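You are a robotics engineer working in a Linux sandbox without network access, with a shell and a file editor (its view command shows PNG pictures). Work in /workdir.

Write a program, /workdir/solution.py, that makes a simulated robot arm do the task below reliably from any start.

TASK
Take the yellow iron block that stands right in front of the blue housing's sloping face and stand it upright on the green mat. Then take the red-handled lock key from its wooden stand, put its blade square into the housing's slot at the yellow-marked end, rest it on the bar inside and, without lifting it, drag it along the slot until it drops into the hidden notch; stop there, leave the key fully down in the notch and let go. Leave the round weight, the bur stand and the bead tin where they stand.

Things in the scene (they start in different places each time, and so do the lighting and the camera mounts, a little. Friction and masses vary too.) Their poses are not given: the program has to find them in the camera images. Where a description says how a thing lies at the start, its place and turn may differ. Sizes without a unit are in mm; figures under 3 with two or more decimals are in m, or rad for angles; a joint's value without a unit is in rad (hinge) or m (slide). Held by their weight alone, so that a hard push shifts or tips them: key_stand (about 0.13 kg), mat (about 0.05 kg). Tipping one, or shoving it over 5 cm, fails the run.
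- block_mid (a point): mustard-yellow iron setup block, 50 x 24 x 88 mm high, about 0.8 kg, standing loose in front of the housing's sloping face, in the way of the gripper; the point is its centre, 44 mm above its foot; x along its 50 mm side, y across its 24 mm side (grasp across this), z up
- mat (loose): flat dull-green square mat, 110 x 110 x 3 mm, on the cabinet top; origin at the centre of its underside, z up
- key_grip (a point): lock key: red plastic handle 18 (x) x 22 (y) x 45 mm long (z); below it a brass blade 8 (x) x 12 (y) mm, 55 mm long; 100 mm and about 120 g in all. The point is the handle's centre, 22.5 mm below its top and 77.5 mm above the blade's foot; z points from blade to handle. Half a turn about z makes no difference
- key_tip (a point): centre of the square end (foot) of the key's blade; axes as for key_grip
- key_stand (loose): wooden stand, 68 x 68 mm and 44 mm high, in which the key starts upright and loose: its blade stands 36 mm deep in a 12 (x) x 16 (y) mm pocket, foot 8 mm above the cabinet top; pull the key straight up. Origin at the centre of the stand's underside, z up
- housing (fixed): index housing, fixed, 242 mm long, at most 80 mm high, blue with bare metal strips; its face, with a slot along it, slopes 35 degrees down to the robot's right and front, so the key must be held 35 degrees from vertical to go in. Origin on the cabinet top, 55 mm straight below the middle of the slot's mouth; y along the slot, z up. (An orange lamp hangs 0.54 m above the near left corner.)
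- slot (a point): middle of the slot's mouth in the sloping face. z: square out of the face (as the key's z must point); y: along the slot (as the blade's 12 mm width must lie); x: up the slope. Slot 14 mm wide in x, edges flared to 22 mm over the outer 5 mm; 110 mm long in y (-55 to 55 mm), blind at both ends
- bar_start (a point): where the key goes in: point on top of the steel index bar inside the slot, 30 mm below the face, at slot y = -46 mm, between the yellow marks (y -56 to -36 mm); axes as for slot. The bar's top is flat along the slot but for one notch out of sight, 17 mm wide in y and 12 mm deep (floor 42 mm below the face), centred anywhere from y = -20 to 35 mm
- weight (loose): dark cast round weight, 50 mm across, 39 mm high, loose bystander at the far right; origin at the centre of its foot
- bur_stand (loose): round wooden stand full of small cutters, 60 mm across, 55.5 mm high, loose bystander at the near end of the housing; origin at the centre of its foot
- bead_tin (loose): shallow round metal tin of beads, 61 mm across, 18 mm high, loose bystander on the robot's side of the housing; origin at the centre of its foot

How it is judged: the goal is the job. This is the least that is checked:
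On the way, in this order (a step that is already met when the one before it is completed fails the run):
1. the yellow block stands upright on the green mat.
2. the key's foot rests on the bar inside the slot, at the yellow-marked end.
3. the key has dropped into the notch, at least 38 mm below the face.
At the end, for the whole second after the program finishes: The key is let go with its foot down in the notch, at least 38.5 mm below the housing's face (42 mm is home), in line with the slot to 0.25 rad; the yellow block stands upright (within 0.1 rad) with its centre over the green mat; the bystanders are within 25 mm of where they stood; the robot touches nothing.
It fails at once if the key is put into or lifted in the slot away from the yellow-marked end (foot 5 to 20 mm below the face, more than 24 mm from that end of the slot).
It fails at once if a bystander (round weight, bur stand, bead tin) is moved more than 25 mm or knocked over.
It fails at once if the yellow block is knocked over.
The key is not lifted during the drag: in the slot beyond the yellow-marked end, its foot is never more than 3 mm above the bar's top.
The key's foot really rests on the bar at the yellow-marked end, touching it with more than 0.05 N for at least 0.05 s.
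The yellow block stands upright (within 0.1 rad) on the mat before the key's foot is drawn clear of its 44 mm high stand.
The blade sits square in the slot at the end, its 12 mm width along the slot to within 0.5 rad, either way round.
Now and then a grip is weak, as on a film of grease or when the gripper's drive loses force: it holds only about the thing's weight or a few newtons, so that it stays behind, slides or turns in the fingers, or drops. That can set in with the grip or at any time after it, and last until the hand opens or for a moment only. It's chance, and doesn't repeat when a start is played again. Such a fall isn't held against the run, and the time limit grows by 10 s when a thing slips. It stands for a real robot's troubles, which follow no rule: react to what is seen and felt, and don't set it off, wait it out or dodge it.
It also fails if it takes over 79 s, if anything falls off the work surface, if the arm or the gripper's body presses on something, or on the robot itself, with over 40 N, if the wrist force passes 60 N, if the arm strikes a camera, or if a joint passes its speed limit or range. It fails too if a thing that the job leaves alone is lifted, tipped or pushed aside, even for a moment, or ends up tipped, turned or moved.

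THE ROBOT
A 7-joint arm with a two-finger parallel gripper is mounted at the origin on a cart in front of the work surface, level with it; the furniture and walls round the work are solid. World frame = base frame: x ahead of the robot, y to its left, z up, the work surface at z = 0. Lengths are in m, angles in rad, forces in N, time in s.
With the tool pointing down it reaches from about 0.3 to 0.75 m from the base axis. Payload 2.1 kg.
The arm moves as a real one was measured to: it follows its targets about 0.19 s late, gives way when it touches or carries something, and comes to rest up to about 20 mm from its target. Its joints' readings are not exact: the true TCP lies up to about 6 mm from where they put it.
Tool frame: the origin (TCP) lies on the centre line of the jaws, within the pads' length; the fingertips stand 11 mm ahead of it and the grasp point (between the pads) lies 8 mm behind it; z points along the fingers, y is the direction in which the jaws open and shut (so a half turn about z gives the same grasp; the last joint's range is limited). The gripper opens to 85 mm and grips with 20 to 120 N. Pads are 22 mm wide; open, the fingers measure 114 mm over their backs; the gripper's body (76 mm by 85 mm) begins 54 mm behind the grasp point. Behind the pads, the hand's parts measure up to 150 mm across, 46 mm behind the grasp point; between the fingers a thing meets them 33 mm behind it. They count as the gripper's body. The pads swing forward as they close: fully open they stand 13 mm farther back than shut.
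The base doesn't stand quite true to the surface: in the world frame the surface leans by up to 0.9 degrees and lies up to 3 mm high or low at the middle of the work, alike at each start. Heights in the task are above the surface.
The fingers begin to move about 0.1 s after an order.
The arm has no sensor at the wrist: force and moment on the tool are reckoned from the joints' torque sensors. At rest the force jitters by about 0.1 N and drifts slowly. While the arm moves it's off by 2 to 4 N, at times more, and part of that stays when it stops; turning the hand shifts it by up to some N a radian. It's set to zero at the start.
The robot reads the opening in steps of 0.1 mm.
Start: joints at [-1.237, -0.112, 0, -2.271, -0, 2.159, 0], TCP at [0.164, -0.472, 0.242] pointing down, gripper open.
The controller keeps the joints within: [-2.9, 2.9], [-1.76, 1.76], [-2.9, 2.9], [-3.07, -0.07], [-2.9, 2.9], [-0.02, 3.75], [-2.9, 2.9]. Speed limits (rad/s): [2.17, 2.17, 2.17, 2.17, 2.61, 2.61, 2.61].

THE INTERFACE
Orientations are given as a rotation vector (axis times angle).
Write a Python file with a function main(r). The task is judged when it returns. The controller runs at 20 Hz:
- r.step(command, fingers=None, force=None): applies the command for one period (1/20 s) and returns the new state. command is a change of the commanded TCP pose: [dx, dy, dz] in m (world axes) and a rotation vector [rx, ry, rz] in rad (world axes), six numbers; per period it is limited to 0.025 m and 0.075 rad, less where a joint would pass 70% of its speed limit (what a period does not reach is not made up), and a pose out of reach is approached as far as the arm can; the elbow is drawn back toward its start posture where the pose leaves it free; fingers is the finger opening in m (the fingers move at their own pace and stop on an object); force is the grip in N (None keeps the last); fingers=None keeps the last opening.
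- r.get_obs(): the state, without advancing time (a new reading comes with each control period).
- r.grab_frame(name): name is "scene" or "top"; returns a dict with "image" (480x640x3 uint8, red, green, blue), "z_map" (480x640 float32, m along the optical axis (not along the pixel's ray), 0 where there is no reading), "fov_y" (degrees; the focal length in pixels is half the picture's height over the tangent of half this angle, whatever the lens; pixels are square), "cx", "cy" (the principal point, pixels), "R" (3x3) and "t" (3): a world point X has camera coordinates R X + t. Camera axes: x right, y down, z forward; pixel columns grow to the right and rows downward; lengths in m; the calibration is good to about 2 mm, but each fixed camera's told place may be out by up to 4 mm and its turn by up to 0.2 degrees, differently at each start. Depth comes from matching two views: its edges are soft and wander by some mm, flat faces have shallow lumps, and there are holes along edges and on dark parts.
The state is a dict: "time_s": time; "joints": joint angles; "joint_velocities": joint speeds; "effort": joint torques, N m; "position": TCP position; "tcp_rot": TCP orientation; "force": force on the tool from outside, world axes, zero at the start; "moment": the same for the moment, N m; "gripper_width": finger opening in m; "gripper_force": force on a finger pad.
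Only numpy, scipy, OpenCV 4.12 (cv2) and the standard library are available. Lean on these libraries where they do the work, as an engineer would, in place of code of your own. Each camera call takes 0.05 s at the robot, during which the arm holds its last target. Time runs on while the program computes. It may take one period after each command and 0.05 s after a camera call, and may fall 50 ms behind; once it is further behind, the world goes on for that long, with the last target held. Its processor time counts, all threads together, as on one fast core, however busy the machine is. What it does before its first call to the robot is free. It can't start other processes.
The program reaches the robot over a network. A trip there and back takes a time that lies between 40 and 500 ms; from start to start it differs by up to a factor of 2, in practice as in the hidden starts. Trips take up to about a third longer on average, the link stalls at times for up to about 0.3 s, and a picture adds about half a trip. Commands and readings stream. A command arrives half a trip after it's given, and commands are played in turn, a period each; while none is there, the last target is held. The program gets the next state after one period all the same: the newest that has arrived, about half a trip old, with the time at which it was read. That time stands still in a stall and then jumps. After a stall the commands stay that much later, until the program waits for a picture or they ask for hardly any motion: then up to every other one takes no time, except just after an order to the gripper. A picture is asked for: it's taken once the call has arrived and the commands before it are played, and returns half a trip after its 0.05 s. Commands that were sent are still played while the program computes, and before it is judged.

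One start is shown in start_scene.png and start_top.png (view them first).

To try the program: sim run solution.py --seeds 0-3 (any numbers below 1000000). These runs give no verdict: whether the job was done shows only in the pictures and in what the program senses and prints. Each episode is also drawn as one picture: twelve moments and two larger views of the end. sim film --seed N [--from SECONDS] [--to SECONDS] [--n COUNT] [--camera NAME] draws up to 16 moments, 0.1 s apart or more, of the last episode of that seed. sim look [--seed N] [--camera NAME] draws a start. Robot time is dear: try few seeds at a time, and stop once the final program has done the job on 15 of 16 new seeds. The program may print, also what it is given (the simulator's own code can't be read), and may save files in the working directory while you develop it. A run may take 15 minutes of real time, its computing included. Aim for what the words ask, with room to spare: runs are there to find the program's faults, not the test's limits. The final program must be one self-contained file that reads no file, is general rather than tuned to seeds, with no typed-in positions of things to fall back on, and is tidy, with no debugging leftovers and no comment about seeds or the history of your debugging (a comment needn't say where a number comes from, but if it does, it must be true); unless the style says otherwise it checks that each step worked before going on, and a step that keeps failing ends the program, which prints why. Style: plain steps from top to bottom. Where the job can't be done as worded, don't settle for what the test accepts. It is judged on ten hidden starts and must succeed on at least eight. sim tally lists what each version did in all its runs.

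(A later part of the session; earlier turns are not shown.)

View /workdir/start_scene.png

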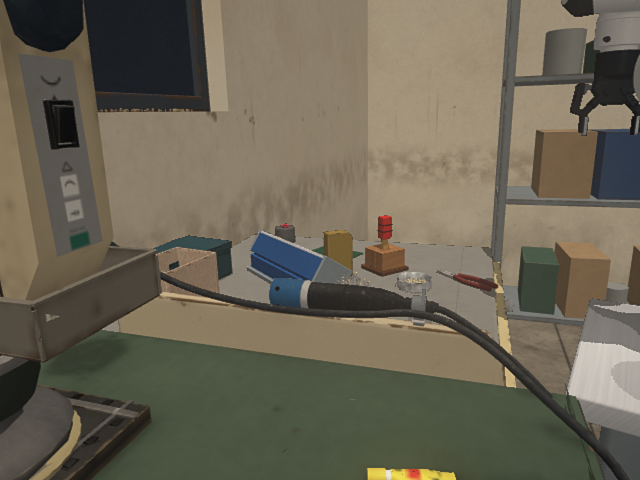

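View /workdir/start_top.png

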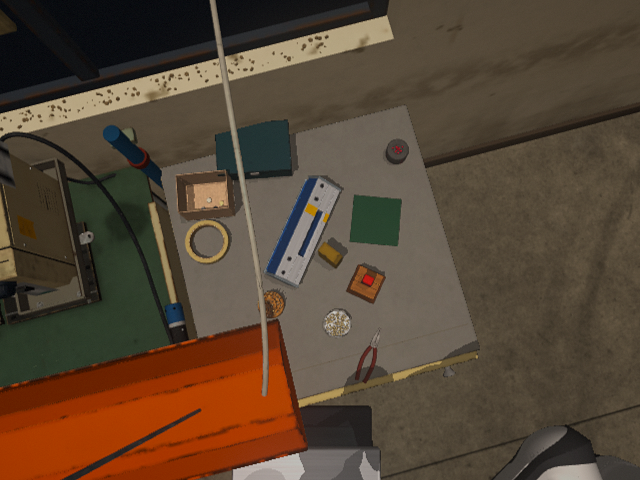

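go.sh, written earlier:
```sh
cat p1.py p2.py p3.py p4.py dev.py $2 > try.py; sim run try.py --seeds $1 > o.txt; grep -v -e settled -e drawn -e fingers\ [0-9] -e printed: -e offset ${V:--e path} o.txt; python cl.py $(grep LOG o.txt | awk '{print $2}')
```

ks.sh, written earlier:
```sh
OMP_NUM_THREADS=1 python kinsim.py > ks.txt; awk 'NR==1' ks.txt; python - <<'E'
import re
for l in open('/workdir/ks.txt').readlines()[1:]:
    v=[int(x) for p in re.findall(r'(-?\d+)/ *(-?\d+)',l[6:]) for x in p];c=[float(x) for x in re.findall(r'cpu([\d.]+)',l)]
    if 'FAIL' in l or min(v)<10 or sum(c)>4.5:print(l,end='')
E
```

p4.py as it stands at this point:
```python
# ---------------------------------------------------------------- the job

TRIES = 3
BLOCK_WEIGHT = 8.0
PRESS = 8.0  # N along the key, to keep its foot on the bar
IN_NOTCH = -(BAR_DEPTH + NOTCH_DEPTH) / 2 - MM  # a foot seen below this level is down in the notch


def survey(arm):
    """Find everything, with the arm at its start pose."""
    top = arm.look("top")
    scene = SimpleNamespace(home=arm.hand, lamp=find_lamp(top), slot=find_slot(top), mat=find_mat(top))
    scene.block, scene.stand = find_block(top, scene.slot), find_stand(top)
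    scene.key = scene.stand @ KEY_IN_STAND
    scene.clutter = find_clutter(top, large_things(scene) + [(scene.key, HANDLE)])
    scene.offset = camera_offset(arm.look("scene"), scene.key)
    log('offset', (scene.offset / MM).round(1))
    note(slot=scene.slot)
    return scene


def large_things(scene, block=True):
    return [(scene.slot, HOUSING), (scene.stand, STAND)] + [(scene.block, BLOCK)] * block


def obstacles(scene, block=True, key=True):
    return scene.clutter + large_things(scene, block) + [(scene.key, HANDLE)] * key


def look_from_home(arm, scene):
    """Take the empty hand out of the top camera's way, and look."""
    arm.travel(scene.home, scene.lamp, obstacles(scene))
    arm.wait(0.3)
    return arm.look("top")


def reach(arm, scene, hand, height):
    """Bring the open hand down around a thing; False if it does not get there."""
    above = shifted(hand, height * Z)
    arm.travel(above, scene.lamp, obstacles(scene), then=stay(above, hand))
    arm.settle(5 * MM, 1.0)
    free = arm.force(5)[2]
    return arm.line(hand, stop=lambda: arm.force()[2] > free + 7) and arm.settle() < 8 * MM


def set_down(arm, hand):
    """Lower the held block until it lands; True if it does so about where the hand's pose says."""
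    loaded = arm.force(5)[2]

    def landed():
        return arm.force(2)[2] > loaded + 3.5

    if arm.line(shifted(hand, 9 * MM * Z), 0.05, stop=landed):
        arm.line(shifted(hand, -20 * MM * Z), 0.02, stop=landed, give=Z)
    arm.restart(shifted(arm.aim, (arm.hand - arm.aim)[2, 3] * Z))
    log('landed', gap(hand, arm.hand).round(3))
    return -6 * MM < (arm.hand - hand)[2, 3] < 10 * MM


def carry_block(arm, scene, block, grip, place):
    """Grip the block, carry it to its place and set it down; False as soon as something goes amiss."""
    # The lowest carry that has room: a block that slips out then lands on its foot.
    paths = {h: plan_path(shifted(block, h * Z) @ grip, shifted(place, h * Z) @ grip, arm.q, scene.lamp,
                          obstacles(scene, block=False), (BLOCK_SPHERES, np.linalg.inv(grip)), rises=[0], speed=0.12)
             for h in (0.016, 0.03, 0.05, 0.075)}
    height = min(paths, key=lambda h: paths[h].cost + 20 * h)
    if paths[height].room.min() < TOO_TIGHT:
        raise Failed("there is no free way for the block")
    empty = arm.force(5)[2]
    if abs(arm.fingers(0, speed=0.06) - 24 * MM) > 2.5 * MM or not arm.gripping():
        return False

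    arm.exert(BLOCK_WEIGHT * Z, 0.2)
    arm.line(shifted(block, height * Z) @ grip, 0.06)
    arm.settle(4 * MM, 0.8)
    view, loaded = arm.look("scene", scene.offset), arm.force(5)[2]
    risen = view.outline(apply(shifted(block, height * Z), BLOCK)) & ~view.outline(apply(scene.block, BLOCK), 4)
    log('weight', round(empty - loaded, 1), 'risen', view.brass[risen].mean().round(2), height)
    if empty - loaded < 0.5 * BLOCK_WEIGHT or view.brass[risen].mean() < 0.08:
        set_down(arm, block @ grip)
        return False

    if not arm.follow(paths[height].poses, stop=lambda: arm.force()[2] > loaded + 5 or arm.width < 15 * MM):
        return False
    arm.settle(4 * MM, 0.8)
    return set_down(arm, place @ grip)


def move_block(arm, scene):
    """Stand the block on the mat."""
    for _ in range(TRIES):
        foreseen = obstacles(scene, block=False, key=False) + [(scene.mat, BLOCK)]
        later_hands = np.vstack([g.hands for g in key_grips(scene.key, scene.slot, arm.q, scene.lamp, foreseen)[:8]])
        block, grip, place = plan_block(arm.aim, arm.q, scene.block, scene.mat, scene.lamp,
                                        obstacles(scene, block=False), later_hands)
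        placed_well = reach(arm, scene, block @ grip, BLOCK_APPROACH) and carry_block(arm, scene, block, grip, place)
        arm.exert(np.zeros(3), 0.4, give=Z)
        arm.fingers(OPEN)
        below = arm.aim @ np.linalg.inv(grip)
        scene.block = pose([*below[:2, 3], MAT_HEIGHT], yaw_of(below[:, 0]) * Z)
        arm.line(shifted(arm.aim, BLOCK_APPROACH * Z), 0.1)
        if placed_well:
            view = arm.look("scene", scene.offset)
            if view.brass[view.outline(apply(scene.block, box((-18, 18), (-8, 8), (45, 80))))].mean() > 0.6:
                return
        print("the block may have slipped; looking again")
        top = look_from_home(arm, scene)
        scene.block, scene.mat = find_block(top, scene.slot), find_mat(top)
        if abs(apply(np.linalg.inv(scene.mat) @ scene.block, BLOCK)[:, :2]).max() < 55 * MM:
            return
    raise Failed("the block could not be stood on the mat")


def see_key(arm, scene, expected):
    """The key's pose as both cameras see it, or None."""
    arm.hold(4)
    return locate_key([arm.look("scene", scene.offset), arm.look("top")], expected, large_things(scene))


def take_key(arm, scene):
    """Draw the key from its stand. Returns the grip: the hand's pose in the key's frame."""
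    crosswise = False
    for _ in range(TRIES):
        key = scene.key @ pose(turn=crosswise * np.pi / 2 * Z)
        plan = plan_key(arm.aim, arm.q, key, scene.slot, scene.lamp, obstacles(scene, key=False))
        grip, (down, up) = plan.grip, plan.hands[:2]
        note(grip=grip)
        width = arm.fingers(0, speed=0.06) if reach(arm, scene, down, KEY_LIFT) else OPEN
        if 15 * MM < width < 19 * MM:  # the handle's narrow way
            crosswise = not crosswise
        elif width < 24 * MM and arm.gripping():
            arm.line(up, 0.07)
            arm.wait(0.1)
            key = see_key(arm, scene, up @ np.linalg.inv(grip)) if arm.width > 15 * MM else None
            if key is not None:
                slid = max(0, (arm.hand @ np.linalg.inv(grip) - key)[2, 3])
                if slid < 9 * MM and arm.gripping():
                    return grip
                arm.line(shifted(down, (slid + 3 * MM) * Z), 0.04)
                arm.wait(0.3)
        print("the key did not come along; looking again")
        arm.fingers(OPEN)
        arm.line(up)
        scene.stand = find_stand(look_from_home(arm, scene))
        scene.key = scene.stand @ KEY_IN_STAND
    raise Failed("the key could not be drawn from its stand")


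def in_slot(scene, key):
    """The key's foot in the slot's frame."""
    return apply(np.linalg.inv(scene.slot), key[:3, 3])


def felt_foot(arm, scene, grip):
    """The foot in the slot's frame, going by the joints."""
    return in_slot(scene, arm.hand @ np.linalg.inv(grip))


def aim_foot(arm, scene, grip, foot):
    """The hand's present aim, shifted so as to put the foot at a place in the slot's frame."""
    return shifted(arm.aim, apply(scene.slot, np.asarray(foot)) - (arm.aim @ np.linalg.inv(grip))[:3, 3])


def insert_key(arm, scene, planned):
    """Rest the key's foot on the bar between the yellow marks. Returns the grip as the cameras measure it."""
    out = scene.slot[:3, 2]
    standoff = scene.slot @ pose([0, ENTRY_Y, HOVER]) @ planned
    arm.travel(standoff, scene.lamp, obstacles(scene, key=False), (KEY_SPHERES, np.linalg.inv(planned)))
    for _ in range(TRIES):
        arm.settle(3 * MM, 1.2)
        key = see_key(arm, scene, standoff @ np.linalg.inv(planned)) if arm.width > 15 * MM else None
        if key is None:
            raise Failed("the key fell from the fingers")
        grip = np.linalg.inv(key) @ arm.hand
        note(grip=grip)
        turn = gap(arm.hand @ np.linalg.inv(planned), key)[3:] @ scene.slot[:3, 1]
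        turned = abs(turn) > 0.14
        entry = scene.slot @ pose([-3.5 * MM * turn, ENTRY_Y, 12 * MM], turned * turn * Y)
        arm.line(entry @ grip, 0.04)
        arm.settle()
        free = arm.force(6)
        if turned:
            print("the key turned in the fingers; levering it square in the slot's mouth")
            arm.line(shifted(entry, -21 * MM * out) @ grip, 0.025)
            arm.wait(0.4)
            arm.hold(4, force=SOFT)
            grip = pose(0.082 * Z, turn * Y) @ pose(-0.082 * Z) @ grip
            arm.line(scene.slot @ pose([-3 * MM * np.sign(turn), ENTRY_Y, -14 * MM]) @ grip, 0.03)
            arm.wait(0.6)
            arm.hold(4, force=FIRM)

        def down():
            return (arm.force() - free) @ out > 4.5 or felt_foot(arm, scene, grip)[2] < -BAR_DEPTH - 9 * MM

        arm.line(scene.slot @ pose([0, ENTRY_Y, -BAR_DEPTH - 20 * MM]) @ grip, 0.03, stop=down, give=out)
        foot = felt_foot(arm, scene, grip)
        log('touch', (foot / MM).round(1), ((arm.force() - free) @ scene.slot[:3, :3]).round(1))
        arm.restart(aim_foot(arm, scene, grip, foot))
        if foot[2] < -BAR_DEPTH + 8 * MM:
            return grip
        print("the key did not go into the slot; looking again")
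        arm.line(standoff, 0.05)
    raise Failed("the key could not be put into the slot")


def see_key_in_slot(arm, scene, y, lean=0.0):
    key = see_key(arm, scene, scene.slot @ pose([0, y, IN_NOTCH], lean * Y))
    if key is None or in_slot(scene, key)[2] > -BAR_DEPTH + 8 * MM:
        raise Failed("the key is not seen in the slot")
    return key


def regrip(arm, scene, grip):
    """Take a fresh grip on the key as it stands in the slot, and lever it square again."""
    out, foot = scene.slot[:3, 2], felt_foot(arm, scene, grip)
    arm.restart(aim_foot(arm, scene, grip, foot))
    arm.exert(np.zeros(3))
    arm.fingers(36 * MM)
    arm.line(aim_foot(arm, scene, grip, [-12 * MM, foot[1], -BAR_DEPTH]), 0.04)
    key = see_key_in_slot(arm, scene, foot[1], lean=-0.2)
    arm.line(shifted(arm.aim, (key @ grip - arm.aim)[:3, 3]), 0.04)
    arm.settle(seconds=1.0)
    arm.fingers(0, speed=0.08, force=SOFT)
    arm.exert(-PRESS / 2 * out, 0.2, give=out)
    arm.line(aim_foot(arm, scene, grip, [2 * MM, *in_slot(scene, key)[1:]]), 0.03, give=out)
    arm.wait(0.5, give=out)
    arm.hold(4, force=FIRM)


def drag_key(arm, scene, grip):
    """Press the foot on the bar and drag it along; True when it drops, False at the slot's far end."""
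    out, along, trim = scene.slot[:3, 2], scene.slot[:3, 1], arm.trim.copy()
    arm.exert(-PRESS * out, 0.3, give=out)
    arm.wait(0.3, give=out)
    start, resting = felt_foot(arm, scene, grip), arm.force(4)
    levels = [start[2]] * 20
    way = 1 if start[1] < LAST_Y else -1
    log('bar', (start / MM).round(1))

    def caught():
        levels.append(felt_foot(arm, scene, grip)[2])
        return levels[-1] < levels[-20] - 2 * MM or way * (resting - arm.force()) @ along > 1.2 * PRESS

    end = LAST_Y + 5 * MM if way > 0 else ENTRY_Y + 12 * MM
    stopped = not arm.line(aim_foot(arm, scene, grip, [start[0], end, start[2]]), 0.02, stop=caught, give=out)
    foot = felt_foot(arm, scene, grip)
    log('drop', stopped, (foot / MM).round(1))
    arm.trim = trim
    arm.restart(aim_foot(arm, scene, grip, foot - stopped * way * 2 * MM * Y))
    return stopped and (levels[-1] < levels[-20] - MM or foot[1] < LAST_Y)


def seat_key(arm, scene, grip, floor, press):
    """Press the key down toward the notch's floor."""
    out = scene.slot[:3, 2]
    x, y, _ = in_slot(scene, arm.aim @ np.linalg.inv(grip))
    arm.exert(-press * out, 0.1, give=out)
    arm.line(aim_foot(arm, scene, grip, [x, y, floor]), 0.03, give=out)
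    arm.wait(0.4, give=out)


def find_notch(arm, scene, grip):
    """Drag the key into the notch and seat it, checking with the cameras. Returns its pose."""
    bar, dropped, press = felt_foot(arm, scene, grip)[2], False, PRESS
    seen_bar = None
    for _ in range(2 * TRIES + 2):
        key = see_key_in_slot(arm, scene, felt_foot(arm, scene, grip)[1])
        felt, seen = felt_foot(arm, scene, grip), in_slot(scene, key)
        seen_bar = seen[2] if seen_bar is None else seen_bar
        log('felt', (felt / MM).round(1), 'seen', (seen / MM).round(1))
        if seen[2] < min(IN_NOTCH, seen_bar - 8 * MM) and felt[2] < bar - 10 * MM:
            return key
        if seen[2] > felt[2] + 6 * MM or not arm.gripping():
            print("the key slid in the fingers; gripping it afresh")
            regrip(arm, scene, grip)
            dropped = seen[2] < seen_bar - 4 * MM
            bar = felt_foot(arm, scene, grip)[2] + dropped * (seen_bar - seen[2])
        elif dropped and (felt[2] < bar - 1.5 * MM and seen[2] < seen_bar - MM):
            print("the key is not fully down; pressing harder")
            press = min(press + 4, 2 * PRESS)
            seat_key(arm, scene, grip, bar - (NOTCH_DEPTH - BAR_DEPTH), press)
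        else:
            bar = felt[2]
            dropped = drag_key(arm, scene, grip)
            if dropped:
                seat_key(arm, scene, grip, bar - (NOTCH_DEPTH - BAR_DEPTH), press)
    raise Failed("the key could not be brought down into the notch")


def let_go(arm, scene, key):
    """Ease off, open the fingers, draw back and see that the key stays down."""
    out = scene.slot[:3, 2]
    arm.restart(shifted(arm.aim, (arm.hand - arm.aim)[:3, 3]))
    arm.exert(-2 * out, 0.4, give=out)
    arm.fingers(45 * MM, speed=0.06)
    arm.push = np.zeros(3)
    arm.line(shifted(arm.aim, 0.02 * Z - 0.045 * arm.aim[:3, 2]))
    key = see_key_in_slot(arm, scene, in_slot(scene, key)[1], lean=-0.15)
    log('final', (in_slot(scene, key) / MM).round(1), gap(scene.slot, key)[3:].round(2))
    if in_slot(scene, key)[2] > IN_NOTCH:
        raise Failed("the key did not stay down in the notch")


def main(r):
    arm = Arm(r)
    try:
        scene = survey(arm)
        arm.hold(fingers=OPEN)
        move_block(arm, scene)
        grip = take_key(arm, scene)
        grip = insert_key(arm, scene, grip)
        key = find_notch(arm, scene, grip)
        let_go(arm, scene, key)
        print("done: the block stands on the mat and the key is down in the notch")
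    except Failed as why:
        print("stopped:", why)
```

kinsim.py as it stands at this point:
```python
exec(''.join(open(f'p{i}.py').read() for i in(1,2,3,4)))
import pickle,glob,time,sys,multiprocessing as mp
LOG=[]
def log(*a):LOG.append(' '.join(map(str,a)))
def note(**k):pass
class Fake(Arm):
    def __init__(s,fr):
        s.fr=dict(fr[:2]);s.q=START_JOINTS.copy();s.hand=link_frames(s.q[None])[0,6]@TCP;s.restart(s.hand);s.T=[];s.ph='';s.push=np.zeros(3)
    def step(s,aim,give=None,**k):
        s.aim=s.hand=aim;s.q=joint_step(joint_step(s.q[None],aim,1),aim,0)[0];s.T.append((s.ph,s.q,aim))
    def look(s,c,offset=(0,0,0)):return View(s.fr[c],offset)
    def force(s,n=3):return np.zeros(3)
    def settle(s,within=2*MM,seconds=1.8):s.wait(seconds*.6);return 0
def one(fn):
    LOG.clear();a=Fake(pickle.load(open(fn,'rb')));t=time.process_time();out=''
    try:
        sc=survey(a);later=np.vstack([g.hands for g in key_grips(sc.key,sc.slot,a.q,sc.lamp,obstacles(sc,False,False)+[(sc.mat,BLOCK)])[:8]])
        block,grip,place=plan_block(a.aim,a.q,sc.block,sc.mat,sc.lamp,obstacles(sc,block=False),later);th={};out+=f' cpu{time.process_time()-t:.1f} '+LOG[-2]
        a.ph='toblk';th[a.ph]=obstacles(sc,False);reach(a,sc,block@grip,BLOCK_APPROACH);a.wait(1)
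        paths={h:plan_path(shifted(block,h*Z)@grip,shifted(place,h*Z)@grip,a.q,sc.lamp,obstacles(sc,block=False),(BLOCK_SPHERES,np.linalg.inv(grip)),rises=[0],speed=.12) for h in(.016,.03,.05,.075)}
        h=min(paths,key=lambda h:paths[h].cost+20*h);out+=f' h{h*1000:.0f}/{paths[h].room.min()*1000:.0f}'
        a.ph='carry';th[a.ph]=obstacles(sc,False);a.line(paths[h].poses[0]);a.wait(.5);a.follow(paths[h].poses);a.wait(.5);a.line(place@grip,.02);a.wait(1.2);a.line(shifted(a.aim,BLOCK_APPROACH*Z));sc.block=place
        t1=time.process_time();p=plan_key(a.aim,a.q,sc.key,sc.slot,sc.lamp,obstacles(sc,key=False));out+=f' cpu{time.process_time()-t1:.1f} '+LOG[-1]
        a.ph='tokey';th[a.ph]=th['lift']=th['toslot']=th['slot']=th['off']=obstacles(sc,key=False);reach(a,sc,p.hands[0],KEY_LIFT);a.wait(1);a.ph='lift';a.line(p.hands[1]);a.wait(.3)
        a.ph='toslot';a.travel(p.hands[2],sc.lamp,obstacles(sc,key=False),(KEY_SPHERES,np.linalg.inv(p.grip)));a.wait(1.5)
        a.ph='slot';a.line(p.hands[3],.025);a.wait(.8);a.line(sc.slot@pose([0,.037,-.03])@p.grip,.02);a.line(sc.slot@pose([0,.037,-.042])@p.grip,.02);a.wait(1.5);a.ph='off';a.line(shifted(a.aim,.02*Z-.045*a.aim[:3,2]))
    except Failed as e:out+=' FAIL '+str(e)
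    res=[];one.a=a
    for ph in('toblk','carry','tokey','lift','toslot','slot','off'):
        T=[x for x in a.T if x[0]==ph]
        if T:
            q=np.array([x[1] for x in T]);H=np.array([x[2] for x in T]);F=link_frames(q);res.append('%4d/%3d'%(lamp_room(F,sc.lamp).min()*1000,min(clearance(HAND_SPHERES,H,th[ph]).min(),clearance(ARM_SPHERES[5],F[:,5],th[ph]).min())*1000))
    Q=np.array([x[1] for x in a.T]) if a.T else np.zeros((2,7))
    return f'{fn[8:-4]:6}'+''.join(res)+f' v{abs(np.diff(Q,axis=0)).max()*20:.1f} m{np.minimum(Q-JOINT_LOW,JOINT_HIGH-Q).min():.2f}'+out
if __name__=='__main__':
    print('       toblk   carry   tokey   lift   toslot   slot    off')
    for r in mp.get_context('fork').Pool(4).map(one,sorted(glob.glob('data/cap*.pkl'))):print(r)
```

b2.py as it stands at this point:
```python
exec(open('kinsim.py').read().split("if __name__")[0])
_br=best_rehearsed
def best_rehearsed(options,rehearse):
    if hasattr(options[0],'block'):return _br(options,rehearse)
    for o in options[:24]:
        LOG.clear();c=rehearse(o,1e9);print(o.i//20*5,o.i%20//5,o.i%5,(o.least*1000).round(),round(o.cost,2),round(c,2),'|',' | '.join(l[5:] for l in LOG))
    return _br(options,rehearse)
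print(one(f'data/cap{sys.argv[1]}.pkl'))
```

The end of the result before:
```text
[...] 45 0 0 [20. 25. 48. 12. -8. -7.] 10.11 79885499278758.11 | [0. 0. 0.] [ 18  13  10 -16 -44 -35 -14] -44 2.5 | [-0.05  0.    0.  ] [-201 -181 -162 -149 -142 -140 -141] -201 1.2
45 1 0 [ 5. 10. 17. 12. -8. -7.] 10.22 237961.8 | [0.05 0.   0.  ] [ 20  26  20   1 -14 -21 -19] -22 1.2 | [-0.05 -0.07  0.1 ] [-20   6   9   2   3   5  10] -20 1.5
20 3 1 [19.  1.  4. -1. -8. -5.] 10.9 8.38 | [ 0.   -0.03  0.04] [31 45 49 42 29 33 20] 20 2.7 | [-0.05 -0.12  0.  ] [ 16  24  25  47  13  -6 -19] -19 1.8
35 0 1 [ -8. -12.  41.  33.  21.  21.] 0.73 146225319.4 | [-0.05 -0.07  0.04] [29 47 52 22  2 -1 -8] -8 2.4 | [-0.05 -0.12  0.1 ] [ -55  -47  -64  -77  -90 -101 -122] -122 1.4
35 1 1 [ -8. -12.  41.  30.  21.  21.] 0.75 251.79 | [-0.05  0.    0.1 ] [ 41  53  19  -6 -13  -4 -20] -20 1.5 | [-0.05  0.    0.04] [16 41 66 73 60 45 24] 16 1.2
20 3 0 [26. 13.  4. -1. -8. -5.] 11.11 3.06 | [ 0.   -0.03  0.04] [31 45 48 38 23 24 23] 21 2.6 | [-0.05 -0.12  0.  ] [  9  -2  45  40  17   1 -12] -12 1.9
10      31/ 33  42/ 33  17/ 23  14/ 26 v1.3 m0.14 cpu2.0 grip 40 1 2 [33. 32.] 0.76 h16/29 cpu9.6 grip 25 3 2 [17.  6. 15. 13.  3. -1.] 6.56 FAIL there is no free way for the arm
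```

```bash
cd /workdir; python - <<'E'
s=open('p4.py').read()
old=s[s.index("        placed_well = reach("):s.index('    raise Failed("the block could not be stood')]
new='''        if reach(arm, scene, block @ grip, BLOCK_APPROACH):
            carry_block(arm, scene, block, grip, place)
        arm.exert(np.zeros(3), 0.4, give=Z)
        arm.fingers(OPEN)
        below = arm.aim @ np.linalg.inv(grip)
        scene.block = pose([*below[:2, 3], MAT_HEIGHT], yaw_of(below[:, 0]) * Z)
        arm.line(shifted(arm.aim, BLOCK_APPROACH * Z), 0.1)
        top = look_from_home(arm, scene)
        scene.block, scene.mat = find_block(top, scene.slot), find_mat(top)
        log('block on mat', (apply(np.linalg.inv(scene.mat), scene.block[:3, 3]) / MM).round(), (gap(place, scene.block)[:2] / MM).round(1))
        if abs(apply(np.linalg.inv(scene.mat) @ scene.block, BLOCK)[:, :2]).max() < 58 * MM:
            return
        print("the block is not on the mat; trying again")
'''
s=s.replace(old,new)
s=s.replace('''    """Take the empty hand out of the top camera's way, and look."""
    arm.travel(scene.home, scene.lamp, obstacles(scene))
    arm.wait(0.3)''','''    """Take the empty hand out of the top camera's way, let the elbow swing back, and look."""
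    arm.travel(scene.home, scene.lamp, obstacles(scene))
    arm.wait(0.8)''')
s=s.replace('''    """Lower the held block until it lands; True if it does so about where the hand's pose says."""''','''    """Lower the held block until it lands, which it should at about this pose of the hand."""''')
s=s.replace('''    return -6 * MM < (arm.hand - hand)[2, 3] < 10 * MM
''','')
s=s.replace('set it down; False as soon as something goes amiss."""','set it down; stop short if the grip fails."""')
s=s.replace('''not arm.gripping():
        return False

    arm.exert(BLOCK''','''not arm.gripping():
        return

    arm.exert(BLOCK''')
s=s.replace('''        set_down(arm, block @ grip)
        return False

    if not arm.follow(paths[height].poses, stop=lambda: arm.force()[2] > loaded + 5 or arm.width < 15 * MM):
        return False
    arm.settle(4 * MM, 0.8)
    return set_down(arm, place @ grip)''','''        set_down(arm, block @ grip)
    elif arm.follow(paths[height].poses, stop=lambda: arm.force()[2] > loaded + 5 or arm.width < 15 * MM):
        arm.settle(4 * MM, 0.8)
        set_down(arm, place @ grip)''')
open('p4.py','w').write(s)
k=open('kinsim.py').read()
k=k.replace("sc.block=place\n","sc.block=place;a.ph='home';th['home']=obstacles(sc);sc.home=link_frames(START_JOINTS[None])[0,6]@TCP;look_from_home(a,sc)\n").replace("('toblk','carry','tokey'","('toblk','carry','home','tokey'").replace("carry   tokey","carry   home    tokey")
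open('kinsim.py','w').write(k)
E
bash ks.sh
```

```text
       toblk   carry   home    tokey   lift   toslot   slot    off
1       17/ 26  14/  8  93/ 23  29/ 28  18/ 28  18/ 47  58/ 16  68/ 16 v1.2 m0.46 cpu0.6 grip 45 1 1 [17. 24.] 1.57 h30/9 cpu0.5 grip 50 3 1 [25. 16. 47. 30. 16. 17.] 1.12
16      13/  5  12/  5  86/ 22  21/ 26  21/ 27  30/ 78  36/ 20  36/ 21 v1.2 m0.38 cpu0.9 grip 25 1 0 [ 5. 14.] 3.83 h16/18 cpu0.6 grip 30 0 2 [ 3. 10. 47. 33. 21. 21.] 0.88
2       24/  8  13/  8  95/ 17  -1/ 27  -5/ 28  -5/ 39  38/  6  39/ 18 v1.3 m0.34 cpu0.7 grip 30 0 4 [8. 8.] 2.96 h50/10 cpu2.0 grip 45 3 0 [15. -5. 46.  8.  1. 20.] 8.73
_2201   17/  2  15/  2  65/ 21  26/ 26  38/ 27  51/ 78  50/ 20  50/ 21 v1.3 m0.36 cpu0.8 grip 10 0 0 [2. 9.] 5.07 h30/5 cpu0.4 grip 30 0 2 [27. 18. 59. 33. 21. 21.] 0.67
_64f3   31/ 36  40/ 37 101/ 23   5/ 26  72/ 27  28/ 67  11/ 20  11/ 21 v1.4 m-0.03 cpu0.5 grip 40 1 2 [37. 31.] 0.76 h16/28 cpu0.9 grip 30 3 0 [ -3. -20.  37.  33.  21.   7.] 2.46
_9457   22/ 16  31/ 16  77/ 22  22/ 27  22/ 27  30/ 57  29/  8  29/  8 v1.3 m0.26 cpu0.6 grip 40 0 2 [16. 18.] 1.3 h16/25 cpu0.5 grip 40 0 3 [22. 19. 34. 26.  5.  9.] 1.93
_bc55   23/ 20  33/ 20  74/ 17  33/ 27  34/ 27  34/ 77  54/  8  54/  8 v1.3 m0.36 cpu0.7 grip 25 0 2 [20. 25.] 0.86 h16/22 cpu1.5 grip 35 0 2 [13.  1. 62. 33. 21.  7.] 1.09
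_d79d   26/  8  28/  8  44/ 19  24/ 26  27/ 26  28/ 78  19/ 20  19/ 20 v1.3 m0.28 cpu1.1 grip 20 0 2 [ 8. 17.] 2.05 h16/16 cpu0.4 grip 20 3 2 [26. 28. 37. 32. 20. 15.] 0.87
_f731   32/ 30  33/  8  98/ 19  37/ 27  31/ 27  29/ 61  35/ 21  35/ 21 v1.2 m0.43 cpu0.6 grip 45 1 2 [31. 29.] 0.82 h50/9 cpu0.3 grip 40 3 2 [28. 31. 52. 33. 21. 21.] 0.65
```

```bash
cd /workdir; python b2.py 2 | cut -c1-190; cat > b4.py <<'E'
exec(open('kinsim.py').read().split("if __name__")[0]);print(one(f'data/cap{sys.argv[1]}.pkl'));print('\n'.join(LOG[-5:]))
for x in [x for x in one.a.T if x[0] in('tokey','lift','toslot')][::6]:print(x[0],x[1].round(2))
E
python b4.py _64f3
```

```text
45 3 2 [16. -4. 46.  8.  1. 20.] 1.9 9.32 | [ 0.05 -0.12  0.  ] [79 79 72 50 25  7 -8] -8 1.9 | [ 0.   -0.07  0.04] [25 21 58 57 39 28 17] 17 1.7
45 3 1 [16. -5. 46.  8.  1. 20.] 2.12 7.11 | [ 0.05 -0.07  0.  ] [79 79 63 40 17  7 -1] -1 1.8 | [ 0.   -0.07  0.04] [23 40 58 55 40 30 19] 19 1.6
45 3 3 [13. -7. 46.  8.  1. 20.] 2.13 21.52 | [ 0.05 -0.12  0.  ] [ 79  79  68  42  12  -6 -14] -14 1.9 | [-0.05 -0.12  0.04] [16 30 52 63 51 32 14] 14 1.9
45 3 0 [15. -5. 46.  8.  1. 20.] 2.34 6.39 | [ 0.05 -0.12  0.  ] [79 79 74 54 28  8  4] 2 1.9 | [ 0.05 -0.03  0.04] [25 36 67 48 35 30 25] 25 1.4
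35 0 3 [ 21. -57.  19.  21.   8.  -2.] 2.96 54779.34 | [ 0.05 -0.12  0.  ] [ 79  79  79  72  56  11 -27] -27 2.6 | [ 0.05 -0.12  0.  ] [-27  10 -18  -3   0  -8 -23] -27 1.6
45 3 4 [  7. -14.  46.   8.   1.  20.] 2.37 104.5 | [ 0.05 -0.12  0.  ] [ 79  79  63  34  -1 -22 -23] -27 2.0 | [-0.05 -0.12  0.04] [13 18 39 64 51 31 13] 12 2.0
35 0 2 [ 3. -2. 19. 21.  8. -2.] 2.78 18.6 | [ 0.05 -0.12  0.  ] [79 79 79 72 52  6 -5] -16 2.3 | [ 0.05 -0.12  0.04] [20 45 72 79 64 36 17] 17 1.7
40 0 3 [ -2. -53.  34.  29.  21.  11.] 0.94 21077.31 | [ 0.05 -0.12  0.  ] [ 79  79  79  73  52   4 -20] -20 2.9 | [-0.05 -0.12  0.  ] [-18  19  11   6   3  -7 -24] -24 1.7
40 0 2 [  -9. -679.   34.   29.   21.   11.] 0.74 28785.5 | [-0.05  0.    0.04] [79 59 27  8 13 17  4] -68 2.9 | [ 0.   -0.03  0.04] [ 9 38 58 62 47 40 25] 9 1.4
30 0 3 [ 27. -46.   6.   4.  -8. -12.] 15.61 495.74 | [ 0.05 -0.12  0.  ] [ 79  79  79  71  61  14 -33] -33 2.1 | [ 0.05 -0.12  0.  ] [15 29 61 75 70 62 24] 15 1.6
30 0 2 [ -2. -38.   6.   4.  -8. -12.] 15.41 81.17 | [ 0.05 -0.03  0.  ] [ 79  79  79  47   7 -14 -24] -24 1.8 | [0.05 0.   0.  ] [16 21 58 52 35 29 25] 16 1.5
45 2 4 [-11. -14.  40.   8.   1.   6.] 3.17 3209157772.98 | [ 0.05 -0.12  0.  ] [ 77  79  54  13 -21 -32 -21] -32 2.8 | [-0.05  0.    0.  ] [ -18  -21  -43  -77 -114 -131 -136] -136 1.7
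40 3 2 [-14. -33.  34.  29.  21.  15.] 0.56 782.21 | [-0.05  0.    0.04] [ 79  79  79  56  50   1 -21] -21 1.8 | [ 0.05 -0.03  0.  ] [ 4 17 38 53 30 19 10] 4 1.6
40 3 1 [-14. -34.  34.  29.  21.  15.] 0.78 629.1 | [-0.05  0.    0.04] [ 79  79  79  60  51   4 -14] -15 1.8 | [ 0.05 -0.07  0.  ] [ 7 18 39 57 46 32 18] 7 1.6
40 3 0 [-14. -34.  34.  29.  21.  15.] 1.0 492.29 | [-0.05  0.    0.04] [79 79 79 63 53  8 -8] -8 1.8 | [ 0.05 -0.07  0.  ] [ 4 19 41 57 45 32 19] 4 1.5
40 3 3 [-15. -35.  34.  29.  21.  15.] 0.79 1543.94 | [-0.05  0.    0.04] [ 79  79  79  53  47   0 -31] -31 1.8 | [0.05 0.   0.  ] [ 3 18 51 39 17 10  6] 3 1.7
30 0 4 [-13. -38.   6.   4.  -8. -12.] 15.83 933.38 | [ 0.05 -0.12  0.  ] [ 79  79  79  71  62  22 -25] -25 2.1 | [ 0.05 -0.12  0.  ] [-7 25 16 29 30 20  6] -7 1.5
30 1 4 [-13. -38.   6.   4.  -8. -12.] 15.84 1158.76 | [-0.05  0.    0.1 ] [ 79  79  79  49   7 -20 -28] -28 1.9 | [ 0.05 -0.12  0.  ] [-9 22 11 24 25 16  2] -9 1.5
25 0 3 [  1. -33.  -2. -10. -18. -11.] 43.92 217.76 | [ 0.05 -0.12  0.  ] [ 79  79  79  69  61  20 -25] -25 1.9 | [ 0.05 -0.12  0.  ] [ 0 29 61 75 70 62 24] 0 1.8
25 1 3 [  1. -33.  -2. -10. -18. -11.] 43.97 240.48 | [-0.05 -0.07  0.1 ] [ 79  79  79  79  35  -9 -25] -26 2.1 | [ 0.05 -0.12  0.  ] [ 0 29 61 75 70 62 24] 0 1.8
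25 0 4 [ -3. -30.  -2. -10. -18. -11.] 44.14 168.53 | [ 0.05 -0.12  0.  ] [ 79  79  79  70  61  25 -21] -21 1.9 | [ 0.05 -0.12  0.  ] [-1 28 31 44 44 34 20] -1 1.6
25 1 4 [ -3. -30.  -2. -10. -18. -11.] 44.17 189.67 | [-0.05 -0.07  0.1 ] [ 79  79  79  79  40   0 -22] -22 1.9 | [ 0.05 -0.12  0.  ] [-3 28 27 40 40 30 16] -3 1.6
25 0 0 [-65. -12.  -2. -10. -18. -11.] 44.24 12.82 | [-0.05 -0.12  0.  ] [79 79 77 59 34 -2  0] -2 2.2 | [ 0.05 -0.07  0.  ] [ 6 26 56 68 59 46 25] 6 2.1
25 1 0 [-65. -12.  -2. -10. -18. -11.] 44.29 1.9324455741847782e+17 | [ 0.05 -0.12  0.  ] [79 79 79 72 54 27 -4] -4 3.1 | [0. 0. 0.] [  -9  -11  -30  -64 -120 -181 -249] -249 2.1
2       24/  8  13/  8  95/ 17  -1/ 27  -5/ 28  -5/ 39  38/  6  39/ 18 v1.3 m0.34 cpu0.8 grip 30 0 4 [8. 8.] 2.96 h50/10 cpu6.8 grip 45 3 0 [15. -5. 46.  8.  1. 20.] 8.73
_64f3   31/ 36  40/ 37 101/ 23   5/ 26  72/ 27  28/ 67  11/ 20  11/ 21 v1.4 m-0.03 cpu0.6 grip 40 1 2 [37. 31.] 0.76 h16/28 cpu1.0 grip 30 3 0 [ -3. -20.  37.  33.  21.   7.] 2.46
path [-0.05  0.    0.  ] [79 79 79 77 33 18 -6] -6 3.0
path [-0.05 -0.07  0.04] [25 41 45 49 45 38 25] 25 1.4
grip 30 3 0 [ -3. -20.  37.  33.  21.   7.] 2.46
path [-0.05 -0.03  0.  ] [79 79 79 65 26  7 -5] -5 2.3
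path [-0.05 -0.07  0.04] [25 41 45 49 44 37 25] 25 1.4
tokey [-1.35 -0.11  0.11 -2.27  0.01  2.16 -0.01]
tokey [-1.3  -0.11  0.14 -2.29  0.02  2.17  0.05]
tokey [-1.21 -0.06  0.22 -2.29  0.02  2.16  0.19]
tokey [-1.11  0.04  0.28 -2.2   0.02  2.11  0.32]
tokey [-0.99  0.19  0.33 -2.05  0.01  2.03  0.43]
tokey [-0.86  0.38  0.35 -1.83  0.    1.91  0.51]
tokey [-0.72  0.62  0.35 -1.51  0.    1.75  0.57]
tokey [-0.59  0.85  0.32 -1.14  0.01  1.56  0.6 ]
tokey [-0.49  1.04  0.29 -0.81  0.03  1.4   0.61]
tokey [-0.44  1.17  0.26 -0.57  0.05  1.29  0.61]
tokey [-0.43  1.17  0.24 -0.57  0.07  1.28  0.6 ]
tokey [-0.43  1.17  0.22 -0.57  0.08  1.28  0.6 ]
tokey [-0.43  1.16  0.21 -0.63  0.09  1.33  0.59]
tokey [-0.42  1.16  0.19 -0.67  0.1   1.38  0.57]
tokey [-0.42  1.17  0.18 -0.68  0.11  1.41  0.57]
tokey [-0.42  1.17  0.17 -0.68  0.12  1.4   0.56]
tokey [-0.42  1.17  0.17 -0.68  0.12  1.4   0.56]
tokey [-0.41  1.17  0.16 -0.68  0.13  1.4   0.56]
tokey [-0.41  1.17  0.16 -0.68  0.13  1.4   0.56]
tokey [-0.41  1.17  0.15 -0.68  0.13  1.4   0.56]
tokey [-0.41  1.17  0.15 -0.68  0.13  1.4   0.56]
lift [-0.41  1.17  0.15 -0.68  0.14  1.4   0.56]
lift [-0.41  1.16  0.15 -0.66  0.14  1.37  0.57]
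lift [-0.41  1.16  0.15 -0.6   0.14  1.31  0.58]
lift [-0.41  1.16  0.16 -0.57  0.14  1.28  0.59]
toslot [-0.41  1.16  0.16 -0.57  0.14  1.29  0.59]
toslot [-0.47  1.05  0.17 -0.78  0.2   1.37  0.62]
toslot [-0.63  0.87  0.2  -1.1   0.38  1.51  0.7 ]
toslot [-0.78  0.72  0.22 -1.41  0.61  1.65  0.78]
toslot [-0.88  0.59  0.26 -1.72  0.89  1.84  0.82]
toslot [-0.86  0.55  0.35 -1.93  1.17  2.07  0.79]
toslot [-0.84  0.57  0.38 -1.95  1.22  2.13  0.77]
toslot [-0.85  0.57  0.39 -1.95  1.22  2.13  0.77]
toslot [-0.85  0.57  0.39 -1.95  1.22  2.13  0.77]
toslot [-0.85  0.57  0.4  -1.95  1.22  2.13  0.78]
toslot [-0.86  0.57  0.4  -1.95  1.21  2.13  0.78]
toslot [-0.86  0.57  0.4  -1.95  1.21  2.14  0.78]
```

```bash
cd /workdir; bash go.sh 8,100-102
```

```text
seed 8: ran (44.03 s, 1.99 s of it while the program computed)
  peaks (forces smoothed over 0.04 s; joint_speed as a share of its limit): {'wrist_N': 8.88, 'joint_speed': 0.5}
    0.7 grip 40 1 2 [33. 32.] 0.76
    0.7 place -60.0 33.0
    9.0 weight 8.3 risen 0.68 0.016
    13.4 landed [ 0.002 -0.001  0.003 -0.001 -0.011 -0.   ]
    18.8 block on mat [-24.  -1.  -3.] [ 0.7 -4.1]
    19.0 grip 40 0 2 [  9. -13.  54.  33.  17.  18.] 0.88
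    27.0 key fit [-1.9 -3.1 -1.3] [-0.007  0.011] [47, 94, 101, 0] 0.99
    30.2 key fit [-2.   3.8  0.1] [-0.003  0.019] [193, 126, 176, 39] 0.94
    34.4 touch [  1.7 -45.9 -32. ] [0.7 1.7 6. ]
    35.0 key fit [-0.1 -3.4  6.5] [-0.005  0.028] [174, 0, 162, 0] 0.99
    35.0 felt [  0.5 -49.6 -32.1] seen [ -2.3 -49.7 -30.5]
    35.6 bar [  1.2 -47.1 -32.1]
    38.2 drop True [  0.9   1.8 -34.9]
    39.8 key fit [ 0.9 -0.4 -5.6] [-0.006  0.01 ] [213, 0, 166, 0] 0.94
    39.8 felt [  0.9  -0.2 -44.1] seen [  0.1  -1.6 -42.6]
    42.6 key fit [ 1.3  1.2 -5.5] [-0.003  0.021] [329, 0, 193, 0] 0.96
    42.6 final [  0.5  -0.6 -42.5] [ 0.12 -0.04 -0.  ]
    done: the block stands on the mat and the key is down in the notch
    LOG 49c4
seed 100: ran (40.59 s, 1.76 s of it while the program computed)
  peaks (forces smoothed over 0.04 s; joint_speed as a share of its limit): {'wrist_N': 10.39, 'joint_speed': 0.52}
    0.6 grip 35 1 2 [18. 19.] 1.03
    0.6 place -45.0 33.0
    7.3 weight 8.1 risen 0.77 0.016
    11.1 landed [ 0.001 -0.001  0.001  0.    -0.008 -0.001]
    16.1 block on mat [-14. -29.  -3.] [ 5.9 -8.8]
    16.5 grip 35 0 4 [18.  2. 51. 33. 21. 21.] 1.28
    24.4 key fit [  5.1 -10.6   1.5] [-0.004  0.029] [49, 119, 97, 0] 0.97
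    27.8 key fit [ 2.2 -0.3  5.8] [0.019 0.044] [143, 127, 166, 28] 0.98
    30.4 touch [  0.1 -46.2 -31.7] [-0.9  0.4  5.5]
    31.1 key fit [-0.5 -3.7  6. ] [ 0.    -0.006] [157, 33, 154, 0] 0.92
    31.1 felt [  1.1 -48.9 -31.8] seen [ -0.1 -49.9 -31. ]
    31.7 bar [  1.  -47.4 -31.9]
    34.8 drop True [ -1.1  13.4 -34.4]
    36.5 key fit [-1.2 -2.6 -5.8] [ 0.002 -0.021] [158, 6, 152, 0] 0.98
    36.5 felt [ -0.9  12.  -44.3] seen [  0.5  10.1 -42.8]
    39.2 key fit [ 1.7  2.6 -6.2] [-0.004  0.019] [259, 10, 170, 0] 0.99
    39.2 final [  1.1  12.4 -43. ] [ 0.11 -0.08 -0.  ]
    done: the block stands on the mat and the key is down in the notch
    LOG 7e86
seed 101: ran (43.42 s, 1.78 s of it while the program computed)
  peaks (forces smoothed over 0.04 s; joint_speed as a share of its limit): {'wrist_N': 10.92, 'joint_speed': 0.51}
    0.7 grip 10 0 2 [12.  9.] 2.07
    0.7 place 0.0 39.0
    8.0 weight 7.8 risen 0.75 0.016
    11.6 landed [ 0.     0.001 -0.002  0.002  0.001 -0.002]
    16.8 block on mat [ 2.  1. -3.] [2.  0.9]
    17.0 grip 20 3 2 [26. 28. 44. 32. 20. 20.] 0.69
    24.6 key fit [-3.   0.4  0.6] [0.002 0.034] [119, 129, 102, 0] 0.98
    27.7 key fit [-4.4 -0.3  2.6] [-0.01   0.033] [109, 152, 171, 48] 0.99
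    32.0 touch [ -0.6 -45.9 -31. ] [0.1 0.4 5.3]
    32.9 key fit [-0.5 -1.6  6.2] [-0.003  0.007] [110, 32, 166, 0] 0.97
    32.9 felt [ -0.4 -46.7 -31.2] seen [ -1.1 -47.6 -30.8]
    33.5 bar [ -2.5 -45.9 -31.1]
    37.5 drop True [ -1.3  31.  -33.7]
    39.2 key fit [-0.7 -0.9 -5.2] [-0.006 -0.01 ] [137, 0, 173, 0] 0.98
    39.2 felt [ -1.2  27.5 -43.5] seen [  0.1  26.1 -42.2]
    42.0 key fit [ 0.9  1.4 -5.6] [-0.002  0.038] [282, 0, 192, 0] 0.99
    42.0 final [ -1.3  27.3 -42.8] [ 0.1  -0.04 -0.  ]
    done: the block stands on the mat and the key is down in the notch
    LOG 9670
seed 102: ran (51.76 s, 2.12 s of it while the program computed)
  peaks (forces smoothed over 0.04 s; joint_speed as a share of its limit): {'wrist_N': 11.37, 'joint_speed': 0.5}
    0.7 grip 30 0 2 [31. 35.] 0.76
    0.7 place 0.0 49.0
    11.5 block on mat [138. 116.  -3.] [128.5 164.9]
    the block is not on the mat; trying again
    11.8 grip 30 0 2 [30. 33.] 0.75
    11.8 place 0.0 48.0
    18.7 weight 7.2 risen 0.74 0.016
    22.7 landed [ 0.001 -0.     0.002  0.003 -0.003 -0.001]
    28.0 block on mat [-18. -22.  -3.] [ 2.3 -2. ]
    28.1 grip 35 0 2 [27. 11. 66. 33. 21. 21.] 0.68
    35.4 key fit [ 1.5 -3.3  1.6] [-0.006 -0.019] [37, 106, 92, 0] 0.99
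    38.6 key fit [-2.4 -0.6  0.5] [-0.006  0.005] [84, 155, 174, 39] 0.98
    41.9 touch [  0.  -46.3 -31.7] [-0.9  0.6  5.9]
    42.6 key fit [ 1.2 -2.5  6.7] [-0.003  0.018] [81, 45, 161, 0] 0.98
    42.6 felt [  2.  -50.1 -31.8] seen [ -0.2 -49.1 -30.3]
    43.2 bar [  1.5 -47.5 -31.9]
    46.1 drop True [ -0.    8.3 -36. ]
    47.7 key fit [ 0.9 -0.1 -4.8] [-0.001  0.035] [96, 13, 159, 0] 0.98
    47.7 felt [  0.2   6.  -44. ] seen [ -2.    5.4 -41.8]
    50.4 key fit [ 1.9  0.7 -4.9] [-0.004  0.052] [263, 6, 189, 0] 0.99
    50.4 final [ -1.6   5.7 -42. ] [ 0.08 -0.05 -0.  ]
    done: the block stands on the mat and the key is down in the notch
    LOG 9808
4 run
49c4 [ 0.243 -0.026] [167.8 119.1 241.3 241.5] [ 4.9 21.6 21.5 21.5] gf [0.0, 20.0, 70.0, 100.0]
7e86 [ 0.242 -0.031] [159.8 120.  265.6 265.7] [ 7.6 18.8 18.5 18.5] gf [0.0, 10.0, 20.0, 30.0, 70.0, 90.0, 100.0]
9670 [ 0.244 -0.025] [ 69.5 116.9 289.9 290.1] [24.9 24.7  2.5  2.5] gf [0.0, 10.0, 100.0]
9808 [ 0.245 -0.024] [156.1 134.  272.7 272.9] [4.6 3.6 9.5 9.5] gf [0.0, 10.0, 30.0, 40.0, 50.0, 100.0]
```

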